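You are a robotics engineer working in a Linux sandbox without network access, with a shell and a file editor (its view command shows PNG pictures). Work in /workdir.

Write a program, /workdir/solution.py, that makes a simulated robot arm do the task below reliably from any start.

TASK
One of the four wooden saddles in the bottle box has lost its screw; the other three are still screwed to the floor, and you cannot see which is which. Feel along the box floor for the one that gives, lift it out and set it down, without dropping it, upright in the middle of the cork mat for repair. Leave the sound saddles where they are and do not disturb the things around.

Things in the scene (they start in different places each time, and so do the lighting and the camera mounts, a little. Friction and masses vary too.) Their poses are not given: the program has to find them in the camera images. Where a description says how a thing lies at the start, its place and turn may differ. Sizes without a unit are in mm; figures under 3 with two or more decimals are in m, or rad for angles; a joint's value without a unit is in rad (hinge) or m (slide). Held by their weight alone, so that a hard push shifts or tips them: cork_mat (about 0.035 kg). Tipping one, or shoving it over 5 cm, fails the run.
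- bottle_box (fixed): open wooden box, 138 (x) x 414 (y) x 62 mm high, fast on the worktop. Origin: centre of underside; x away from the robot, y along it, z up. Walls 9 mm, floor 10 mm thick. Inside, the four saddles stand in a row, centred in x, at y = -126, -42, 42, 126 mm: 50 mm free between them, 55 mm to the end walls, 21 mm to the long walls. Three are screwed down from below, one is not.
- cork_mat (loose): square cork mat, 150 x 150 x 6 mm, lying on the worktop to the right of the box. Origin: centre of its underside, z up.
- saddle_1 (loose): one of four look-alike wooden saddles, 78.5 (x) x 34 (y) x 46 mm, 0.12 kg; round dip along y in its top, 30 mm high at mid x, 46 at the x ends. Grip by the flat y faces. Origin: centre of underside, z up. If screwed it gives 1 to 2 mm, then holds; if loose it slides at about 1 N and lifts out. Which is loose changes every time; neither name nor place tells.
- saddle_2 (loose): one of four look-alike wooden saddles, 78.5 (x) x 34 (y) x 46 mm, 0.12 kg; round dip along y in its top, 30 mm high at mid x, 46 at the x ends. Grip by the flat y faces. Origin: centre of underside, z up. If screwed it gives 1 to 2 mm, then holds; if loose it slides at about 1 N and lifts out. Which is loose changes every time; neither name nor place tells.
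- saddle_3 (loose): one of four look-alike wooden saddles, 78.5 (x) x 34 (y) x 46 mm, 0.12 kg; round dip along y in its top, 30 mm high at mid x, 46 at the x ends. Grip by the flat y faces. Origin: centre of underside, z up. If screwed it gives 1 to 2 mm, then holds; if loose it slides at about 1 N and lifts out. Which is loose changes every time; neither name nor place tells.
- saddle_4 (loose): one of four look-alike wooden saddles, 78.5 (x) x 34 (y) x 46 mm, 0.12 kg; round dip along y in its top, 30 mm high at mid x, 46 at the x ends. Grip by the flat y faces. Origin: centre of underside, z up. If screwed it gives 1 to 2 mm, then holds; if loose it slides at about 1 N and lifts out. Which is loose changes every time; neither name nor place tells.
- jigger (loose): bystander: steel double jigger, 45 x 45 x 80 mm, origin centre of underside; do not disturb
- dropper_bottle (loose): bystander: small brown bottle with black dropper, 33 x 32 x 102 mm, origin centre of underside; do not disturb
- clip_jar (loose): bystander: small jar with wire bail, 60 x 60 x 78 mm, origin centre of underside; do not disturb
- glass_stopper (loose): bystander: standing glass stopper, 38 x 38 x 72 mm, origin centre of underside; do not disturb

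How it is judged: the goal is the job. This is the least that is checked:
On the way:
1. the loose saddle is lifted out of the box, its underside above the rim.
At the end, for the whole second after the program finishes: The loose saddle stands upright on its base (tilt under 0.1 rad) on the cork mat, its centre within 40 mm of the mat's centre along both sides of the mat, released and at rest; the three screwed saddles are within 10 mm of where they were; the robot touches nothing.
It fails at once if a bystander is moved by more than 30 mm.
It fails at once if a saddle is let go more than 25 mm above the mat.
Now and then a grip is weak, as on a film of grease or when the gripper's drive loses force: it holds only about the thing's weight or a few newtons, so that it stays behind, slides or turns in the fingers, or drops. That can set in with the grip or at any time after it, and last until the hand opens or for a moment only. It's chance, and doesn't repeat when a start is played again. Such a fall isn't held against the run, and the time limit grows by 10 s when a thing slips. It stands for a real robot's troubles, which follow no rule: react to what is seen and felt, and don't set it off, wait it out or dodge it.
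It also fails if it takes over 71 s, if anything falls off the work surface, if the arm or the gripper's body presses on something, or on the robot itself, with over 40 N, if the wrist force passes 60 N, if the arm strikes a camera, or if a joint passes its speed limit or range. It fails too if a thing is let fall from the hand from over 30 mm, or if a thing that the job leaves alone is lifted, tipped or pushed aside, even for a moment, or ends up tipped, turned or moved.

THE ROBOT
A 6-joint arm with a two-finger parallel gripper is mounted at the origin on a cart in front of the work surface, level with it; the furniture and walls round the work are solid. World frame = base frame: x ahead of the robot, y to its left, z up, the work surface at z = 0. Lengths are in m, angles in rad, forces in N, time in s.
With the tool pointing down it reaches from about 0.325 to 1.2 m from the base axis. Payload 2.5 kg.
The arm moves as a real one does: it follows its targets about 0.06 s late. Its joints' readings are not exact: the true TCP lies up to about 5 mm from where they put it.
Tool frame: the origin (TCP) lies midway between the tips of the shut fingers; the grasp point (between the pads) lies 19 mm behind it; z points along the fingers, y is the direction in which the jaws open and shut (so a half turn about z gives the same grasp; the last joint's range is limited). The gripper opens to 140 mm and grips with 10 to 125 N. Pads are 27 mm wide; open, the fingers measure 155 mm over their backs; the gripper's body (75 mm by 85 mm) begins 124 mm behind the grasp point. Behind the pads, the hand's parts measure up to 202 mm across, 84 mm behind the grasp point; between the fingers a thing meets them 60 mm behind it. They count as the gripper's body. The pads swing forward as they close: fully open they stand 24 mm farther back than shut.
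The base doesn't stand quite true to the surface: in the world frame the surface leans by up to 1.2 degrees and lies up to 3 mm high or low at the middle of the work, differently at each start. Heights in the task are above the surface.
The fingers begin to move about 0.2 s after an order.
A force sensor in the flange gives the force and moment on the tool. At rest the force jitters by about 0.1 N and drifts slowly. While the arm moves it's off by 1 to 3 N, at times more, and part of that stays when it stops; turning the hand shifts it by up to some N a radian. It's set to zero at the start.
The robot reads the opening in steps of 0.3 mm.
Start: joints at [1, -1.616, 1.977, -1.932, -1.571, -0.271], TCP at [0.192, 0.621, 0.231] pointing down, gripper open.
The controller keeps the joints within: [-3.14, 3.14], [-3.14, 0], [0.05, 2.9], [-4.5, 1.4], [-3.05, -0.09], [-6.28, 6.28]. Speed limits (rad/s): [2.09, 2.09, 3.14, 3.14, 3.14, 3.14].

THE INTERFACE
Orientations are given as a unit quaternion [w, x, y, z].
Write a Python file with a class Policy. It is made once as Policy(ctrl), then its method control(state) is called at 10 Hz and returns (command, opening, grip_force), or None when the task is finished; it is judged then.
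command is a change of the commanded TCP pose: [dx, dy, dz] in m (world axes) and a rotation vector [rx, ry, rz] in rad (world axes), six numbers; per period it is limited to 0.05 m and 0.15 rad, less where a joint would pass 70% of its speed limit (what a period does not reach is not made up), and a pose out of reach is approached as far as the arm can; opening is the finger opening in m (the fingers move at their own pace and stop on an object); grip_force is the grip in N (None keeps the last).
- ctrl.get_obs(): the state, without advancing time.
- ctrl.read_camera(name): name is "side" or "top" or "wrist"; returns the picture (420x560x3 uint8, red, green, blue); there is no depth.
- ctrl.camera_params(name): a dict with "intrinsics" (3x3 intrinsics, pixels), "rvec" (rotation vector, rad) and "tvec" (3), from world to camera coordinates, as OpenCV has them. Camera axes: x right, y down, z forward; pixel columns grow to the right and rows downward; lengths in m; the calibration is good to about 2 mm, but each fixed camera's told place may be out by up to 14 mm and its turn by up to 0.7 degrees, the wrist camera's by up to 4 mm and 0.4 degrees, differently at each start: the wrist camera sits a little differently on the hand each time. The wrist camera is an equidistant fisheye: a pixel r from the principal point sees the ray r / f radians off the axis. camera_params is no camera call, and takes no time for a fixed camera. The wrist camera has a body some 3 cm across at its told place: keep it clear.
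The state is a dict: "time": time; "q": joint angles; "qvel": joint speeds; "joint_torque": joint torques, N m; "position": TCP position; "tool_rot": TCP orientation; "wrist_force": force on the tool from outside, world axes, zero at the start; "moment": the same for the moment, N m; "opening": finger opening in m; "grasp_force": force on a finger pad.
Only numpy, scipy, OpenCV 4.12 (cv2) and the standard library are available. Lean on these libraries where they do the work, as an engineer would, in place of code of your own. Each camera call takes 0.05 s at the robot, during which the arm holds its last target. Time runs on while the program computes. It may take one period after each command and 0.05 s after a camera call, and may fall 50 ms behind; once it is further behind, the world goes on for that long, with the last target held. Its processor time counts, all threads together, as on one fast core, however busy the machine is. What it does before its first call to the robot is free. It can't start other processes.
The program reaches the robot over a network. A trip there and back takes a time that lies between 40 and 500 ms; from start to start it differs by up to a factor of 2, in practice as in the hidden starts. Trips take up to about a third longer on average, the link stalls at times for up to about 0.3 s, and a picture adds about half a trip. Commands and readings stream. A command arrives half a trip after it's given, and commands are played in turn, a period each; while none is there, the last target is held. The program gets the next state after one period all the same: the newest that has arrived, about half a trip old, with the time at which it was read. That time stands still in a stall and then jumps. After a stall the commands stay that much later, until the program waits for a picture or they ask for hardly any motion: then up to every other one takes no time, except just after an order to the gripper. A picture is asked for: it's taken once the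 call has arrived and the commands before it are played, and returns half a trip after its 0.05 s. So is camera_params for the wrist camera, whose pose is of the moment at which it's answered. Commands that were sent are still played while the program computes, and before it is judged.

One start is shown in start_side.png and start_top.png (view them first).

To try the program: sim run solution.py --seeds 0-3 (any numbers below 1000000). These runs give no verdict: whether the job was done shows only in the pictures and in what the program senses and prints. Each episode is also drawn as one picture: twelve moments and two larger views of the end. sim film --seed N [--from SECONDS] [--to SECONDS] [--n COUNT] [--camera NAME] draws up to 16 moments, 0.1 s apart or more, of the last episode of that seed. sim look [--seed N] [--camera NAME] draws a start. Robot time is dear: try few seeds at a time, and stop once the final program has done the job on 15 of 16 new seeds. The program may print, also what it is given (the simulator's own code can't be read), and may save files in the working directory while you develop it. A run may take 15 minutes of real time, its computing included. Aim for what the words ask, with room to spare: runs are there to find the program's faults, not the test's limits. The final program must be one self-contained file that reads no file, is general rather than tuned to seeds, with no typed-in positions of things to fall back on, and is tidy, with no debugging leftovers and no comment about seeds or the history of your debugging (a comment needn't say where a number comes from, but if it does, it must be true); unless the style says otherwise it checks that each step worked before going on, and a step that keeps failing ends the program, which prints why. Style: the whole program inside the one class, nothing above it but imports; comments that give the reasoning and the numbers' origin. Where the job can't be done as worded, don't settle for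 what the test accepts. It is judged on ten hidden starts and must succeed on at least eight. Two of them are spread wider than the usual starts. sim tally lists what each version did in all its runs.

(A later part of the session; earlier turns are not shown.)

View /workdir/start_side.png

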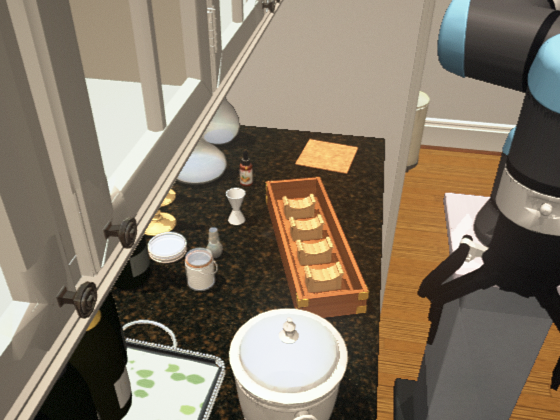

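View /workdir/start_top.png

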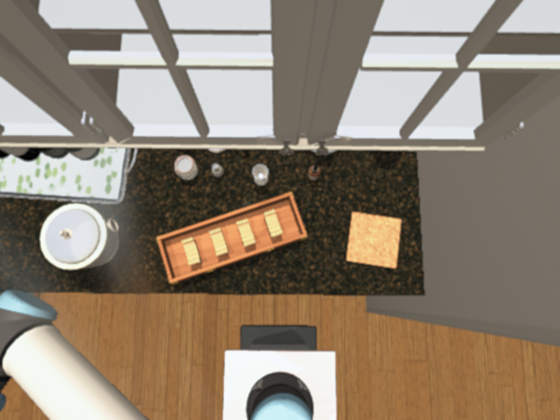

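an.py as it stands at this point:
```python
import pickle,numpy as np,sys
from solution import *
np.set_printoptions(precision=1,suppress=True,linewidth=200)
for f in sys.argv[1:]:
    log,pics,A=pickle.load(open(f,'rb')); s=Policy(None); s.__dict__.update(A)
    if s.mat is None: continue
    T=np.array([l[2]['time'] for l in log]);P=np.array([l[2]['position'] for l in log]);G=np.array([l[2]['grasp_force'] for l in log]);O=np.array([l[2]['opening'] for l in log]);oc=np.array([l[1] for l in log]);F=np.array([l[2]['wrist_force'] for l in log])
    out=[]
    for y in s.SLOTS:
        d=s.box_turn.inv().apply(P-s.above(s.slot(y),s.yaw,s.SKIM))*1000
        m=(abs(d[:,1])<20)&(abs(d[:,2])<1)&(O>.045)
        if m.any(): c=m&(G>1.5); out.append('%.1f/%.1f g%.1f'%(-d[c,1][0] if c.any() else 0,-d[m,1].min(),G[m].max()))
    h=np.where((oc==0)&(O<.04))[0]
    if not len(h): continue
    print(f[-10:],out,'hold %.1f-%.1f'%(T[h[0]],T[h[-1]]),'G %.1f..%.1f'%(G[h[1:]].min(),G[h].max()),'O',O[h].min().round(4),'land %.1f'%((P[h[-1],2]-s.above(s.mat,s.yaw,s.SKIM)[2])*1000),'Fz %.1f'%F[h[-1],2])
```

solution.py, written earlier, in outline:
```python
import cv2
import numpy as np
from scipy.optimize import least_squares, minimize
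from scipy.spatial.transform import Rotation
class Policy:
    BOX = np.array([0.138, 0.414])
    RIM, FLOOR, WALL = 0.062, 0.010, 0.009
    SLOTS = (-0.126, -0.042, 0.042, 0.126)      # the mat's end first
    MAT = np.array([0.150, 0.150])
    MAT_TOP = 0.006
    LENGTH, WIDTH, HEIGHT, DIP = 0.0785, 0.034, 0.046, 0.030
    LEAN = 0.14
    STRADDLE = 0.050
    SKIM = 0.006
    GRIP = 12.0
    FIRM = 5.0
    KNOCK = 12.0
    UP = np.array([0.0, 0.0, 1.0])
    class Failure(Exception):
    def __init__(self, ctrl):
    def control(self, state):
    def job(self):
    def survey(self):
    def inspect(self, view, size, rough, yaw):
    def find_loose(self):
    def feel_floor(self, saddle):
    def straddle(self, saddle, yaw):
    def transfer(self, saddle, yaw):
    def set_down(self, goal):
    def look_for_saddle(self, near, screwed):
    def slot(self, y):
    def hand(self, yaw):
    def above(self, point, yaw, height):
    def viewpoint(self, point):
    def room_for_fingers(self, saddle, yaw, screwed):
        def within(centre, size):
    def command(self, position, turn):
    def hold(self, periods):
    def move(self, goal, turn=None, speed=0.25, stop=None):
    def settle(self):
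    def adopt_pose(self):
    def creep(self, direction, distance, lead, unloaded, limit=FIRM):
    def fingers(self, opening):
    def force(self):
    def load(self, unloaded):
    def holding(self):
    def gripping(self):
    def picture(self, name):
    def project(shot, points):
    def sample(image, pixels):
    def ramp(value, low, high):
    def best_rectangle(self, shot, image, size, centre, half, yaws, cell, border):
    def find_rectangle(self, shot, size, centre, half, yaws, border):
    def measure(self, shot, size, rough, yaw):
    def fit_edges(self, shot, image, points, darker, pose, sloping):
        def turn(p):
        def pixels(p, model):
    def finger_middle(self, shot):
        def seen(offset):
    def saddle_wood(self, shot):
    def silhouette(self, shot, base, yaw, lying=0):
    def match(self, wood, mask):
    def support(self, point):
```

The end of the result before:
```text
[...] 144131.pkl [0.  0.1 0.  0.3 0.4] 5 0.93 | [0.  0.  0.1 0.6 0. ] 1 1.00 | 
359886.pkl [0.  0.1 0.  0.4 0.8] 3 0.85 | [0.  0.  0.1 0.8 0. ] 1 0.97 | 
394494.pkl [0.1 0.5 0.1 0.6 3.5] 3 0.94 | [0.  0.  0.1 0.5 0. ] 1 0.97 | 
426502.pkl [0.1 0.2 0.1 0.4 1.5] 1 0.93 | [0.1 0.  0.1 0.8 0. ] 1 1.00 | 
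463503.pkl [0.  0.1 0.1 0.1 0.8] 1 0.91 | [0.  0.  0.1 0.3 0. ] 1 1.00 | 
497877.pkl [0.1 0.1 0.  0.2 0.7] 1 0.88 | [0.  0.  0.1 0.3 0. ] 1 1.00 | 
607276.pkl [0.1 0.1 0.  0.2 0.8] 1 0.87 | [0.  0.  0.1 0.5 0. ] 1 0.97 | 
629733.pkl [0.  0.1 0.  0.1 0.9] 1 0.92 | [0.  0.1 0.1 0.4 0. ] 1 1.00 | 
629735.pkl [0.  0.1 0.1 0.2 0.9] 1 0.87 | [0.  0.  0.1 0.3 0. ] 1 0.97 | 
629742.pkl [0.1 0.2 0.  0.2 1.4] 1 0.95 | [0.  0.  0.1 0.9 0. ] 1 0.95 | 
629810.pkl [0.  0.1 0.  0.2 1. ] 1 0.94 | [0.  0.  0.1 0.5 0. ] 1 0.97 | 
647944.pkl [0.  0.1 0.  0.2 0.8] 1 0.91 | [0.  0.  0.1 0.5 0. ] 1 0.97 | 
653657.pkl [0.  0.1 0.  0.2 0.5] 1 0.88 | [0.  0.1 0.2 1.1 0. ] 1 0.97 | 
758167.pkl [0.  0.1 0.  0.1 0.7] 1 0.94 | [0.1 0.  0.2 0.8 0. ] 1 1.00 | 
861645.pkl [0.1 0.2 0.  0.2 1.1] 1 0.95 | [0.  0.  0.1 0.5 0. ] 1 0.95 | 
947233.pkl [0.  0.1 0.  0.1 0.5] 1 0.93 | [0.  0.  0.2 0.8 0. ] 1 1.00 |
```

```bash
cd /workdir; for s in $(seq 500 599); do sim look --seed $s --camera top; done > l2.txt; cat > t8.py <<'E'
import pickle,cv2,numpy as np,glob
from solution import *
log,pics,A=pickle.load(open(sorted(glob.glob('old/r_*'))[0],'rb'));s=Policy(None);Y=np.radians(np.arange(-44,45,4))
o=s.best_rectangle;C=[]
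def w(*a):
    r=o(*a);C.append(r);return r
s.best_rectangle=w;res=[]
for k,f in enumerate([l.split()[-1] for l in open('l2.txt')]):
    im=cv2.imread(f);top=dict(pics[0][0],image=im[...,::-1].astype(np.float32));C.clear()
    s.find_rectangle(top,s.BOX,[.55,0,.062],(.3,.45),Y,np.max);s.find_rectangle(top,s.MAT,[.55,0,.006],(.35,.5),Y,np.max)
    for r,sz in zip(C,(s.BOX,s.MAT)):
        q=r[1]+Rotation.from_euler('z',r[2]).apply(np.array([[1,1,0],[1,-1,0],[-1,-1,0],[-1,1,0]])*np.r_[sz/2,0]);cv2.polylines(im,[s.project(top,q).round().astype(np.int32)],1,(0,255,0))
    res.append((min(C[0][0],C[1][0]-.1),500+k,C[0][0],C[1][0],*C[0][1][:2],C[0][2],*C[1][1][:2],cv2.putText(im[120:320,90:470].copy(),str(500+k),(5,15),0,.5,(0,255,255))))
a=np.array([r[2:-1] for r in res]);print(a.min(0).round(2),a.max(0).round(2));res.sort(key=lambda r:r[0])
I=[r[-1] for r in res[:20]];cv2.imwrite('m.png',np.vstack([np.hstack(I[i:i+5]) for i in range(0,20,5)]))
E
python3 t8.py
```

View /workdir/m.png

```text
[ 0.41  0.59  0.4  -0.02 -0.28  0.38 -0.36] [ 0.68  0.86  0.55  0.22  0.42  0.55 -0.18]
```

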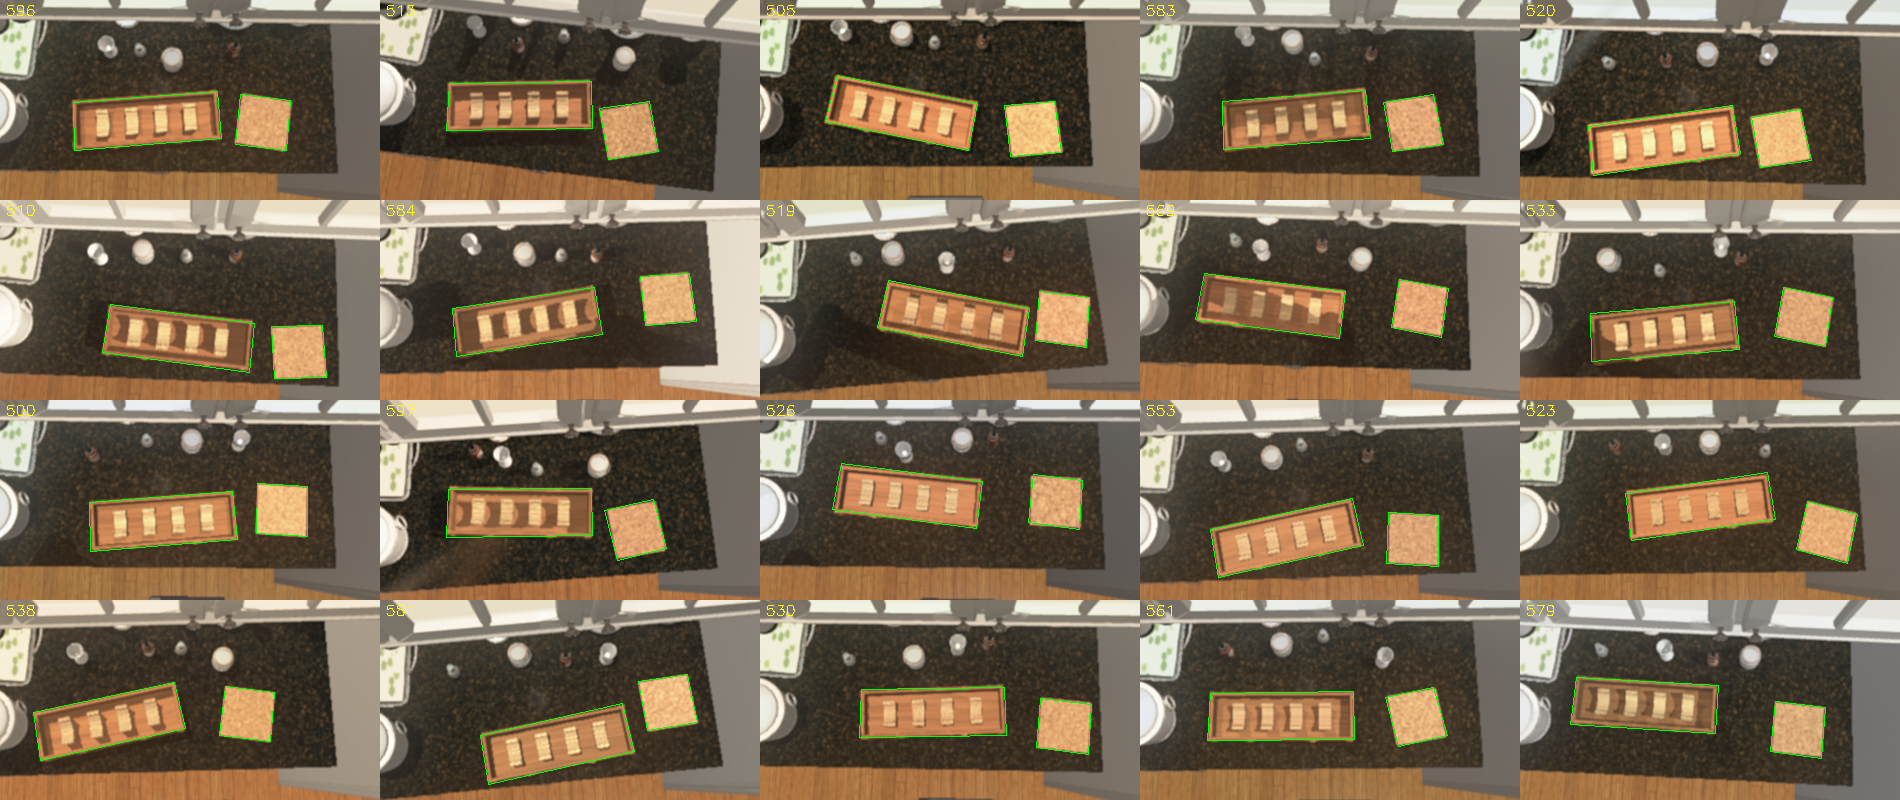

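```bash
cd /workdir; mv d/r_* old/; cat solution.py devtail.py > dev.py; sim run dev.py --seeds 3001-3002; for s in 3005 510 538; do sim run dev.py --seeds $s; done; python3 an.py d/r_*
```

```text
seed 3001: ran (27.51 s, 0.42 s of it while the program computed)
  peaks (forces smoothed over 0.04 s; joint_speed as a share of its limit): {'wrist_N': 17.65, 'joint_speed': 0.52}
  printed:
    d/r_1799228595908.pkl
    Saddle 1 from the mat's end gives.
    t 25.7917 saddle (np.float64(0.7823821131954958), array([ 0.4638, -0.29  ,  0.0033]), np.float64(-0.0313945577394084), False)
    Done: the saddle stands 3 mm from the mat's middle.
    box [0.424  0.0362 0.013 ] -0.05093577690875757 mat [ 0.4611 -0.2891  0.0033] tint [0.7219 0.6701] err 0.003000000000000026 -0.0005228840885887868
seed 3002: ran (37.13 s, 0.55 s of it while the program computed)
  peaks (forces smoothed over 0.04 s; joint_speed as a share of its limit): {'wrist_N': 22.47, 'joint_speed': 0.52}
  printed:
    d/r_1799228595771.pkl
    Saddle 1 from the mat's end holds.
    Saddle 2 from the mat's end holds.
    Saddle 3 from the mat's end gives.
    t 35.4917 saddle (np.float64(0.7399212694409458), array([ 0.5016, -0.305 ,  0.0046]), np.float64(0.006655541852026506), False)
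    Done: the saddle stands 3 mm from the mat's middle.
    box [0.4249 0.0103 0.0072] -0.16051278572981564 mat [ 0.4987 -0.3048  0.0046] tint [0.6606 0.679 ] err 0.0015000000000000213 0.0013635945645708077
seed 3001 drawn, picture: /workdir/pics/film_38_3001.png
seed 3002 drawn, picture: /workdir/pics/film_38_3002.png
2 run
seed 3005: ran (44.1 s, 0.39 s of it while the program computed)
  peaks (forces smoothed over 0.04 s; joint_speed as a share of its limit): {'wrist_N': 16.69, 'joint_speed': 0.4}
  printed:
    d/r_1799228638855.pkl
    Saddle 1 from the mat's end holds.
    Saddle 2 from the mat's end holds.
    Saddle 3 from the mat's end gives.
    t 42.4083 saddle (np.float64(0.8456490615645842), array([ 0.4518, -0.2967,  0.0069]), np.float64(0.025093897752944645), False)
    Done: the saddle stands 2 mm from the mat's middle.
    box [0.4884 0.1794 0.0158] 0.02221914916556505 mat [ 0.4508 -0.2952  0.0069] tint [0.7249 0.642 ] err 0.0010000000000000208 -0.0002076805363175043
seed 3005 drawn, picture: /workdir/pics/film_39_3005.png
1 run
seed 510: ran (26.95 s, 0.32 s of it while the program computed)
  peaks (forces smoothed over 0.04 s; joint_speed as a share of its limit): {'wrist_N': 24.35, 'joint_speed': 0.5}
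  printed:
    d/r_1799228687792.pkl
    Saddle 1 from the mat's end gives.
    t 25.3083 saddle (np.float64(0.8131900613747751), array([ 0.4096, -0.3093,  0.0015]), np.float64(-0.012930720450742592), False)
    Done: the saddle stands 1 mm from the mat's middle.
    box [0.4292 0.0486 0.0058] -0.06362997221162153 mat [ 0.4091 -0.3079  0.0015] tint [0.663  0.6812] err 0.0028000000000000256 -0.00046771781900608635
seed 510 drawn, picture: /workdir/pics/film_40_510.png
1 run
seed 538: ran (43.81 s, 0.28 s of it while the program computed)
  peaks (forces smoothed over 0.04 s; joint_speed as a share of its limit): {'wrist_N': 25.64, 'joint_speed': 0.41}
  printed:
    d/r_1799228719558.pkl
    Saddle 1 from the mat's end holds.
    Saddle 2 from the mat's end holds.
    Saddle 3 from the mat's end holds.
    Saddle 4 from the mat's end gives.
    t 42.125 saddle (np.float64(0.7111104177864604), array([ 0.4782, -0.1685,  0.0018]), np.float64(-0.010698007758916332), False)
    Done: the saddle stands 4 mm from the mat's middle.
    box [0.4544 0.2392 0.0019] 0.19762848350941398 mat [ 0.4749 -0.1669  0.0018] tint [0.6963 0.6365] err 0.00040000000000001926 0.004323278491092872
seed 538 drawn, picture: /workdir/pics/film_41_538.png
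1 run
595771.pkl ['10.1/10.4 g7.6', '10.6/10.7 g6.8', '0.0/15.9 g0.3'] hold 26.4-33.2 G 12.5..13.6 O 0.0335 land 0.5 Fz 9.6
595908.pkl ['0.0/15.8 g0.2'] hold 15.8-23.2 G 11.7..13.4 O 0.0337 land 0.6 Fz 12.5
638855.pkl ['9.6/9.8 g4.9', '9.9/10.3 g6.1', '0.0/16.0 g0.1'] hold 31.6-40.0 G 11.8..13.1 O 0.0335 land 0.1 Fz 12.8
687792.pkl ['0.0/15.8 g0.1'] hold 16.3-22.9 G 13.1..14.6 O 0.0335 land -0.5 Fz 15.5
719558.pkl ['9.5/9.7 g5.2', '10.0/10.2 g6.3', '10.2/10.4 g5.9', '0.0/15.9 g0.2'] hold 31.0-39.6 G 13.5..14.3 O 0.0335 land -0.6 Fz 7.6
```

```bash
cd /workdir; cat solution.py devtail.py | cmp - dev.py && md5sum solution.py; sim run solution.py --seeds 7000-7007
```

```text
58b6bd40b46e3ad8138394df266bc747  solution.py
seed 7000: ran (45.52 s, 0.31 s of it while the program computed)
  peaks (forces smoothed over 0.04 s; joint_speed as a share of its limit): {'wrist_N': 19.14, 'joint_speed': 0.43}
  printed:
    Saddle 1 from the mat's end holds.
    Saddle 2 from the mat's end holds.
    Saddle 3 from the mat's end holds.
    Saddle 4 from the mat's end gives.
    Done: the saddle stands 3 mm from the mat's middle.
seed 7001: ran (44.4 s, 0.3 s of it while the program computed)
  peaks (forces smoothed over 0.04 s; joint_speed as a share of its limit): {'wrist_N': 20.17, 'joint_speed': 0.44}
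  printed:
    Saddle 1 from the mat's end holds.
    Saddle 2 from the mat's end holds.
    Saddle 3 from the mat's end gives.
    Done: the saddle stands 2 mm from the mat's middle.
seed 7002: ran (31.74 s, 0.3 s of it while the program computed)
  peaks (forces smoothed over 0.04 s; joint_speed as a share of its limit): {'wrist_N': 15.06, 'joint_speed': 0.41}
  printed:
    Saddle 1 from the mat's end holds.
    Saddle 2 from the mat's end gives.
    Done: the saddle stands 1 mm from the mat's middle.
seed 7003: ran (24.77 s, 0.33 s of it while the program computed)
  peaks (forces smoothed over 0.04 s; joint_speed as a share of its limit): {'wrist_N': 17.67, 'joint_speed': 0.51}
  printed:
    Saddle 1 from the mat's end gives.
    Done: the saddle stands 3 mm from the mat's middle.
seed 7004: ran (27.47 s, 0.28 s of it while the program computed)
  peaks (forces smoothed over 0.04 s; joint_speed as a share of its limit): {'wrist_N': 25.74, 'joint_speed': 0.38}
  printed:
    Saddle 1 from the mat's end gives.
    Done: the saddle stands 2 mm from the mat's middle.
seed 7005: ran (28.92 s, 0.3 s of it while the program computed)
  peaks (forces smoothed over 0.04 s; joint_speed as a share of its limit): {'wrist_N': 15.64, 'joint_speed': 0.46}
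  printed:
    Saddle 1 from the mat's end gives.
    Done: the saddle stands 1 mm from the mat's middle.
seed 7006: ran (51.85 s, 0.29 s of it while the program computed)
  peaks (forces smoothed over 0.04 s; joint_speed as a share of its limit): {'wrist_N': 16.38, 'joint_speed': 0.41}
  printed:
    Saddle 1 from the mat's end holds.
    Saddle 2 from the mat's end holds.
    Saddle 3 from the mat's end holds.
    Saddle 4 from the mat's end gives.
    Done: the saddle stands 3 mm from the mat's middle.
seed 7007: ran (26.47 s, 0.28 s of it while the program computed)
  peaks (forces smoothed over 0.04 s; joint_speed as a share of its limit): {'wrist_N': 15.58, 'joint_speed': 0.46}
  printed:
    Saddle 1 from the mat's end gives.
    Done: the saddle stands 3 mm from the mat's middle.
seed 7000 drawn, picture: /workdir/pics/film_49_7000.png
seed 7001 drawn, picture: /workdir/pics/film_49_7001.png
seed 7002 drawn, picture: /workdir/pics/film_49_7002.png
seed 7003 drawn, picture: /workdir/pics/film_49_7003.png
seed 7004 drawn, picture: /workdir/pics/film_49_7004.png
seed 7005 drawn, picture: /workdir/pics/film_49_7005.png
seed 7006 drawn, picture: /workdir/pics/film_49_7006.png
seed 7007 drawn, picture: /workdir/pics/film_49_7007.png
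8 run
```

```bash
cd /workdir; sim run solution.py --seeds 7008-7015; python3 -c "
import cv2,numpy as np,glob
for n,r in (('a',range(7000,7008)),('b',range(7008,7016))):
    I=[cv2.putText(cv2.resize(cv2.imread(glob.glob('pics/film_*_%d.png'%s)[0])[675:],None,fx=.8,fy=.8),str(s),(150,25),0,.8,(0,255,0),2) for s in r]
    cv2.imwrite('m%s.png'%n,np.vstack([np.hstack(I[i:i+2]) for i in range(0,8,2)]))"
```

View /workdir/ma.png

View /workdir/mb.png

```text
seed 7008: ran (47.55 s, 0.33 s of it while the program computed)
  peaks (forces smoothed over 0.04 s; joint_speed as a share of its limit): {'wrist_N': 18.55, 'joint_speed': 0.48}
  printed:
    Saddle 1 from the mat's end holds.
    Saddle 2 from the mat's end holds.
    Saddle 3 from the mat's end holds.
    Saddle 4 from the mat's end gives.
    Done: the saddle stands 3 mm from the mat's middle.
seed 7009: ran (45.38 s, 0.49 s of it while the program computed)
  peaks (forces smoothed over 0.04 s; joint_speed as a share of its limit): {'wrist_N': 17.95, 'joint_speed': 0.53}
  printed:
    Saddle 1 from the mat's end holds.
    Saddle 2 from the mat's end holds.
    Saddle 3 from the mat's end holds.
    Saddle 4 from the mat's end gives.
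    Done: the saddle stands 3 mm from the mat's middle.
seed 7010: ran (42.37 s, 0.33 s of it while the program computed)
  peaks (forces smoothed over 0.04 s; joint_speed as a share of its limit): {'wrist_N': 18.04, 'joint_speed': 0.51}
  printed:
    Saddle 1 from the mat's end holds.
    Saddle 2 from the mat's end holds.
    Saddle 3 from the mat's end holds.
    Saddle 4 from the mat's end gives.
    Done: the saddle stands 2 mm from the mat's middle.
seed 7011: ran (31.7 s, 0.29 s of it while the program computed)
  peaks (forces smoothed over 0.04 s; joint_speed as a share of its limit): {'wrist_N': 15.62, 'joint_speed': 0.42}
  printed:
    Saddle 1 from the mat's end holds.
    Saddle 2 from the mat's end gives.
    Done: the saddle stands 4 mm from the mat's middle.
seed 7012: ran (29.03 s, 0.32 s of it while the program computed)
  peaks (forces smoothed over 0.04 s; joint_speed as a share of its limit): {'wrist_N': 23.26, 'joint_speed': 0.52}
  printed:
    Saddle 1 from the mat's end gives.
    Done: the saddle stands 2 mm from the mat's middle.
seed 7013: ran (44.03 s, 0.28 s of it while the program computed)
  peaks (forces smoothed over 0.04 s; joint_speed as a share of its limit): {'wrist_N': 19.46, 'joint_speed': 0.51}
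  printed:
    Saddle 1 from the mat's end holds.
    Saddle 2 from the mat's end holds.
    Saddle 3 from the mat's end holds.
    Saddle 4 from the mat's end gives.
    Done: the saddle stands 1 mm from the mat's middle.
seed 7014: ran (38.91 s, 0.3 s of it while the program computed)
  peaks (forces smoothed over 0.04 s; joint_speed as a share of its limit): {'wrist_N': 25.99, 'joint_speed': 0.44}
  printed:
    Saddle 1 from the mat's end holds.
    Saddle 2 from the mat's end holds.
    Saddle 3 from the mat's end gives.
    Done: the saddle stands 1 mm from the mat's middle.
seed 7015: ran (26.27 s, 0.3 s of it while the program computed)
  peaks (forces smoothed over 0.04 s; joint_speed as a share of its limit): {'wrist_N': 21.05, 'joint_speed': 0.4}
  printed:
    Saddle 1 from the mat's end gives.
    Done: the saddle stands 2 mm from the mat's middle.
seed 7008 drawn, picture: /workdir/pics/film_57_7008.png
seed 7009 drawn, picture: /workdir/pics/film_57_7009.png
seed 7010 drawn, picture: /workdir/pics/film_57_7010.png
seed 7011 drawn, picture: /workdir/pics/film_57_7011.png
seed 7012 drawn, picture: /workdir/pics/film_57_7012.png
seed 7013 drawn, picture: /workdir/pics/film_57_7013.png
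seed 7014 drawn, picture: /workdir/pics/film_57_7014.png
seed 7015 drawn, picture: /workdir/pics/film_57_7015.png
8 run
```

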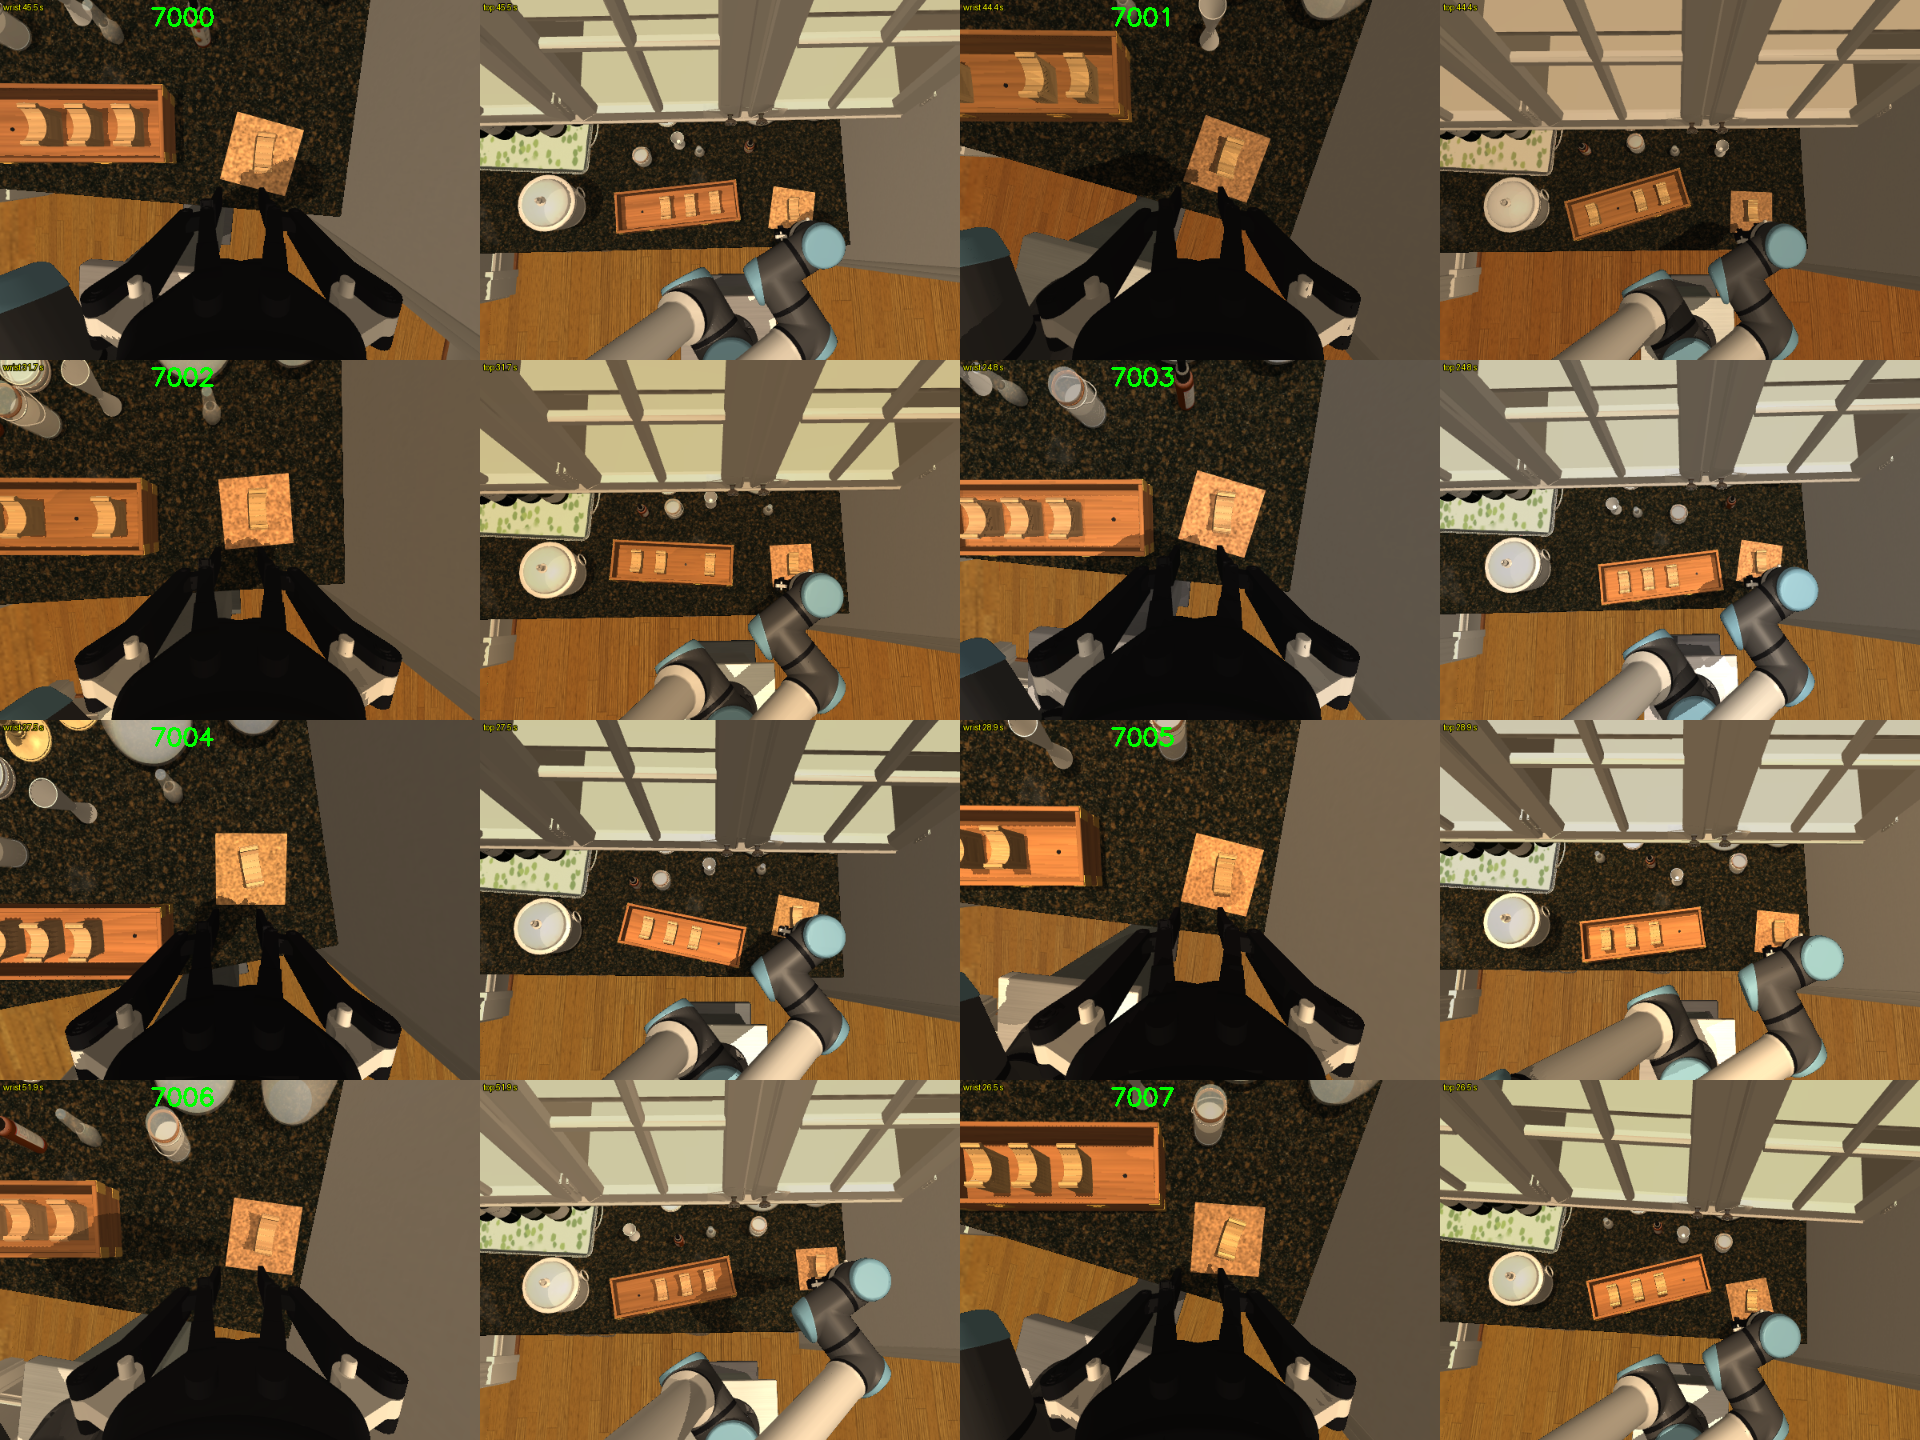

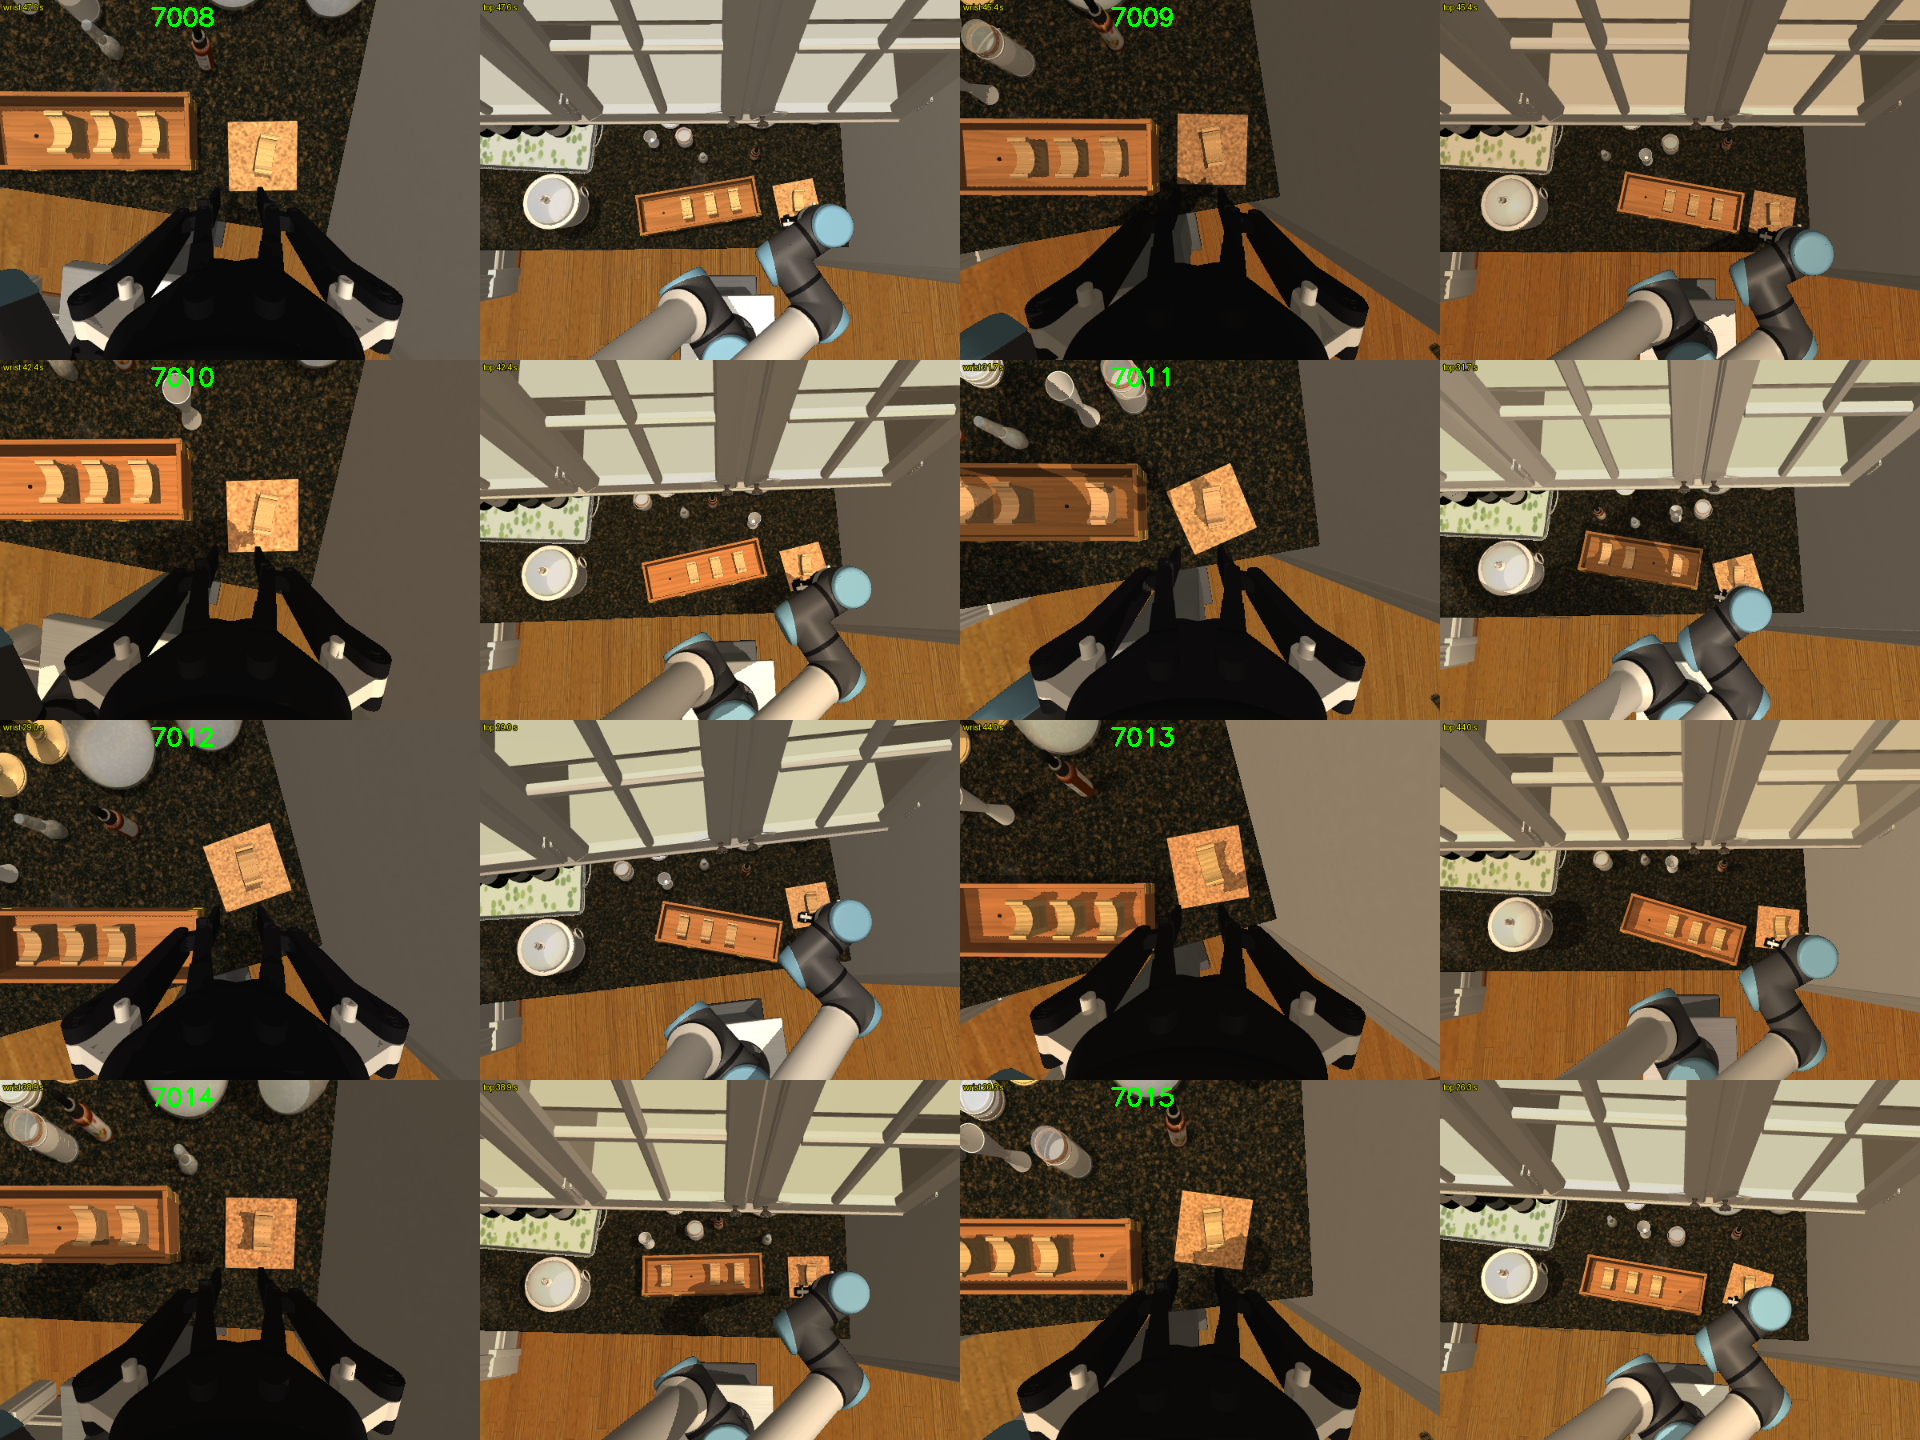

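```bash
cd /workdir; md5sum solution.py; sim tally | cut -c1-200; head -8 solution.py; grep -nE "seed|pickle|open\(|debug" solution.py
```

```text
58b6bd40b46e3ad8138394df266bc747  solution.py
versions 1-4: 4 runs
version 5, dev.py: 4 runs, on seeds 105-106,114,123; peak wrist force 7 N, highest fall 0 mm, largest shift of a thing to be left alone 0 mm
version 6, dev.py: 1 runs, on seeds 106; peak wrist force 5 N, highest fall 0 mm, largest shift of a thing to be left alone 0 mm
version 7, dev.py: 6 runs, on seeds 100,105-106,111,114,123; peak wrist force 19 N, highest fall 0 mm, largest shift of a thing to be left alone 0 mm
version 8, dev.py: 7 runs, on seeds 123,200-205; peak wrist force 19 N, highest fall 0 mm, largest shift of a thing to be left alone 0 mm
version 9, inj.py: 1 runs, on seeds 200; peak wrist force 38 N, highest fall 0 mm, largest shift of a thing to be left alone 0 mm
version 10, inj.py: 1 runs, on seeds 201; peak wrist force 18 N, highest fall 0 mm, largest shift of a thing to be left alone 0 mm
version 11, inj.py: 1 runs, on seeds 200; peak wrist force 23 N, highest fall 0 mm, largest shift of a thing to be left alone 0 mm
version 12, solution.py: 8 runs, on seeds 3000-3007; peak wrist force 73 N, highest fall 0 mm, largest shift of a thing to be left alone 0 mm
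version 13, dev.py: 2 runs, on seeds 3001-3002; peak wrist force 1 N, highest fall 0 mm, largest shift of a thing to be left alone 0 mm
version 14, inj.py: 1 runs, on seeds 3005; peak wrist force 2 N, highest fall 0 mm, largest shift of a thing to be left alone 0 mm
version 15, dev.py: 5 runs, on seeds 510,538,3001-3002,3005; peak wrist force 26 N, highest fall 0 mm, largest shift of a thing to be left alone 0 mm
version 16, solution.py as it stands: 16 runs, on seeds 7000-7015; peak wrist force 26 N, highest fall 0 mm, largest shift of a thing to be left alone 0 mm
import cv2
import numpy as np
from scipy.optimize import least_squares, minimize
from scipy.spatial.transform import Rotation


class Policy:
    """Finds the unscrewed saddle by feel and stands it on the cork mat.
```

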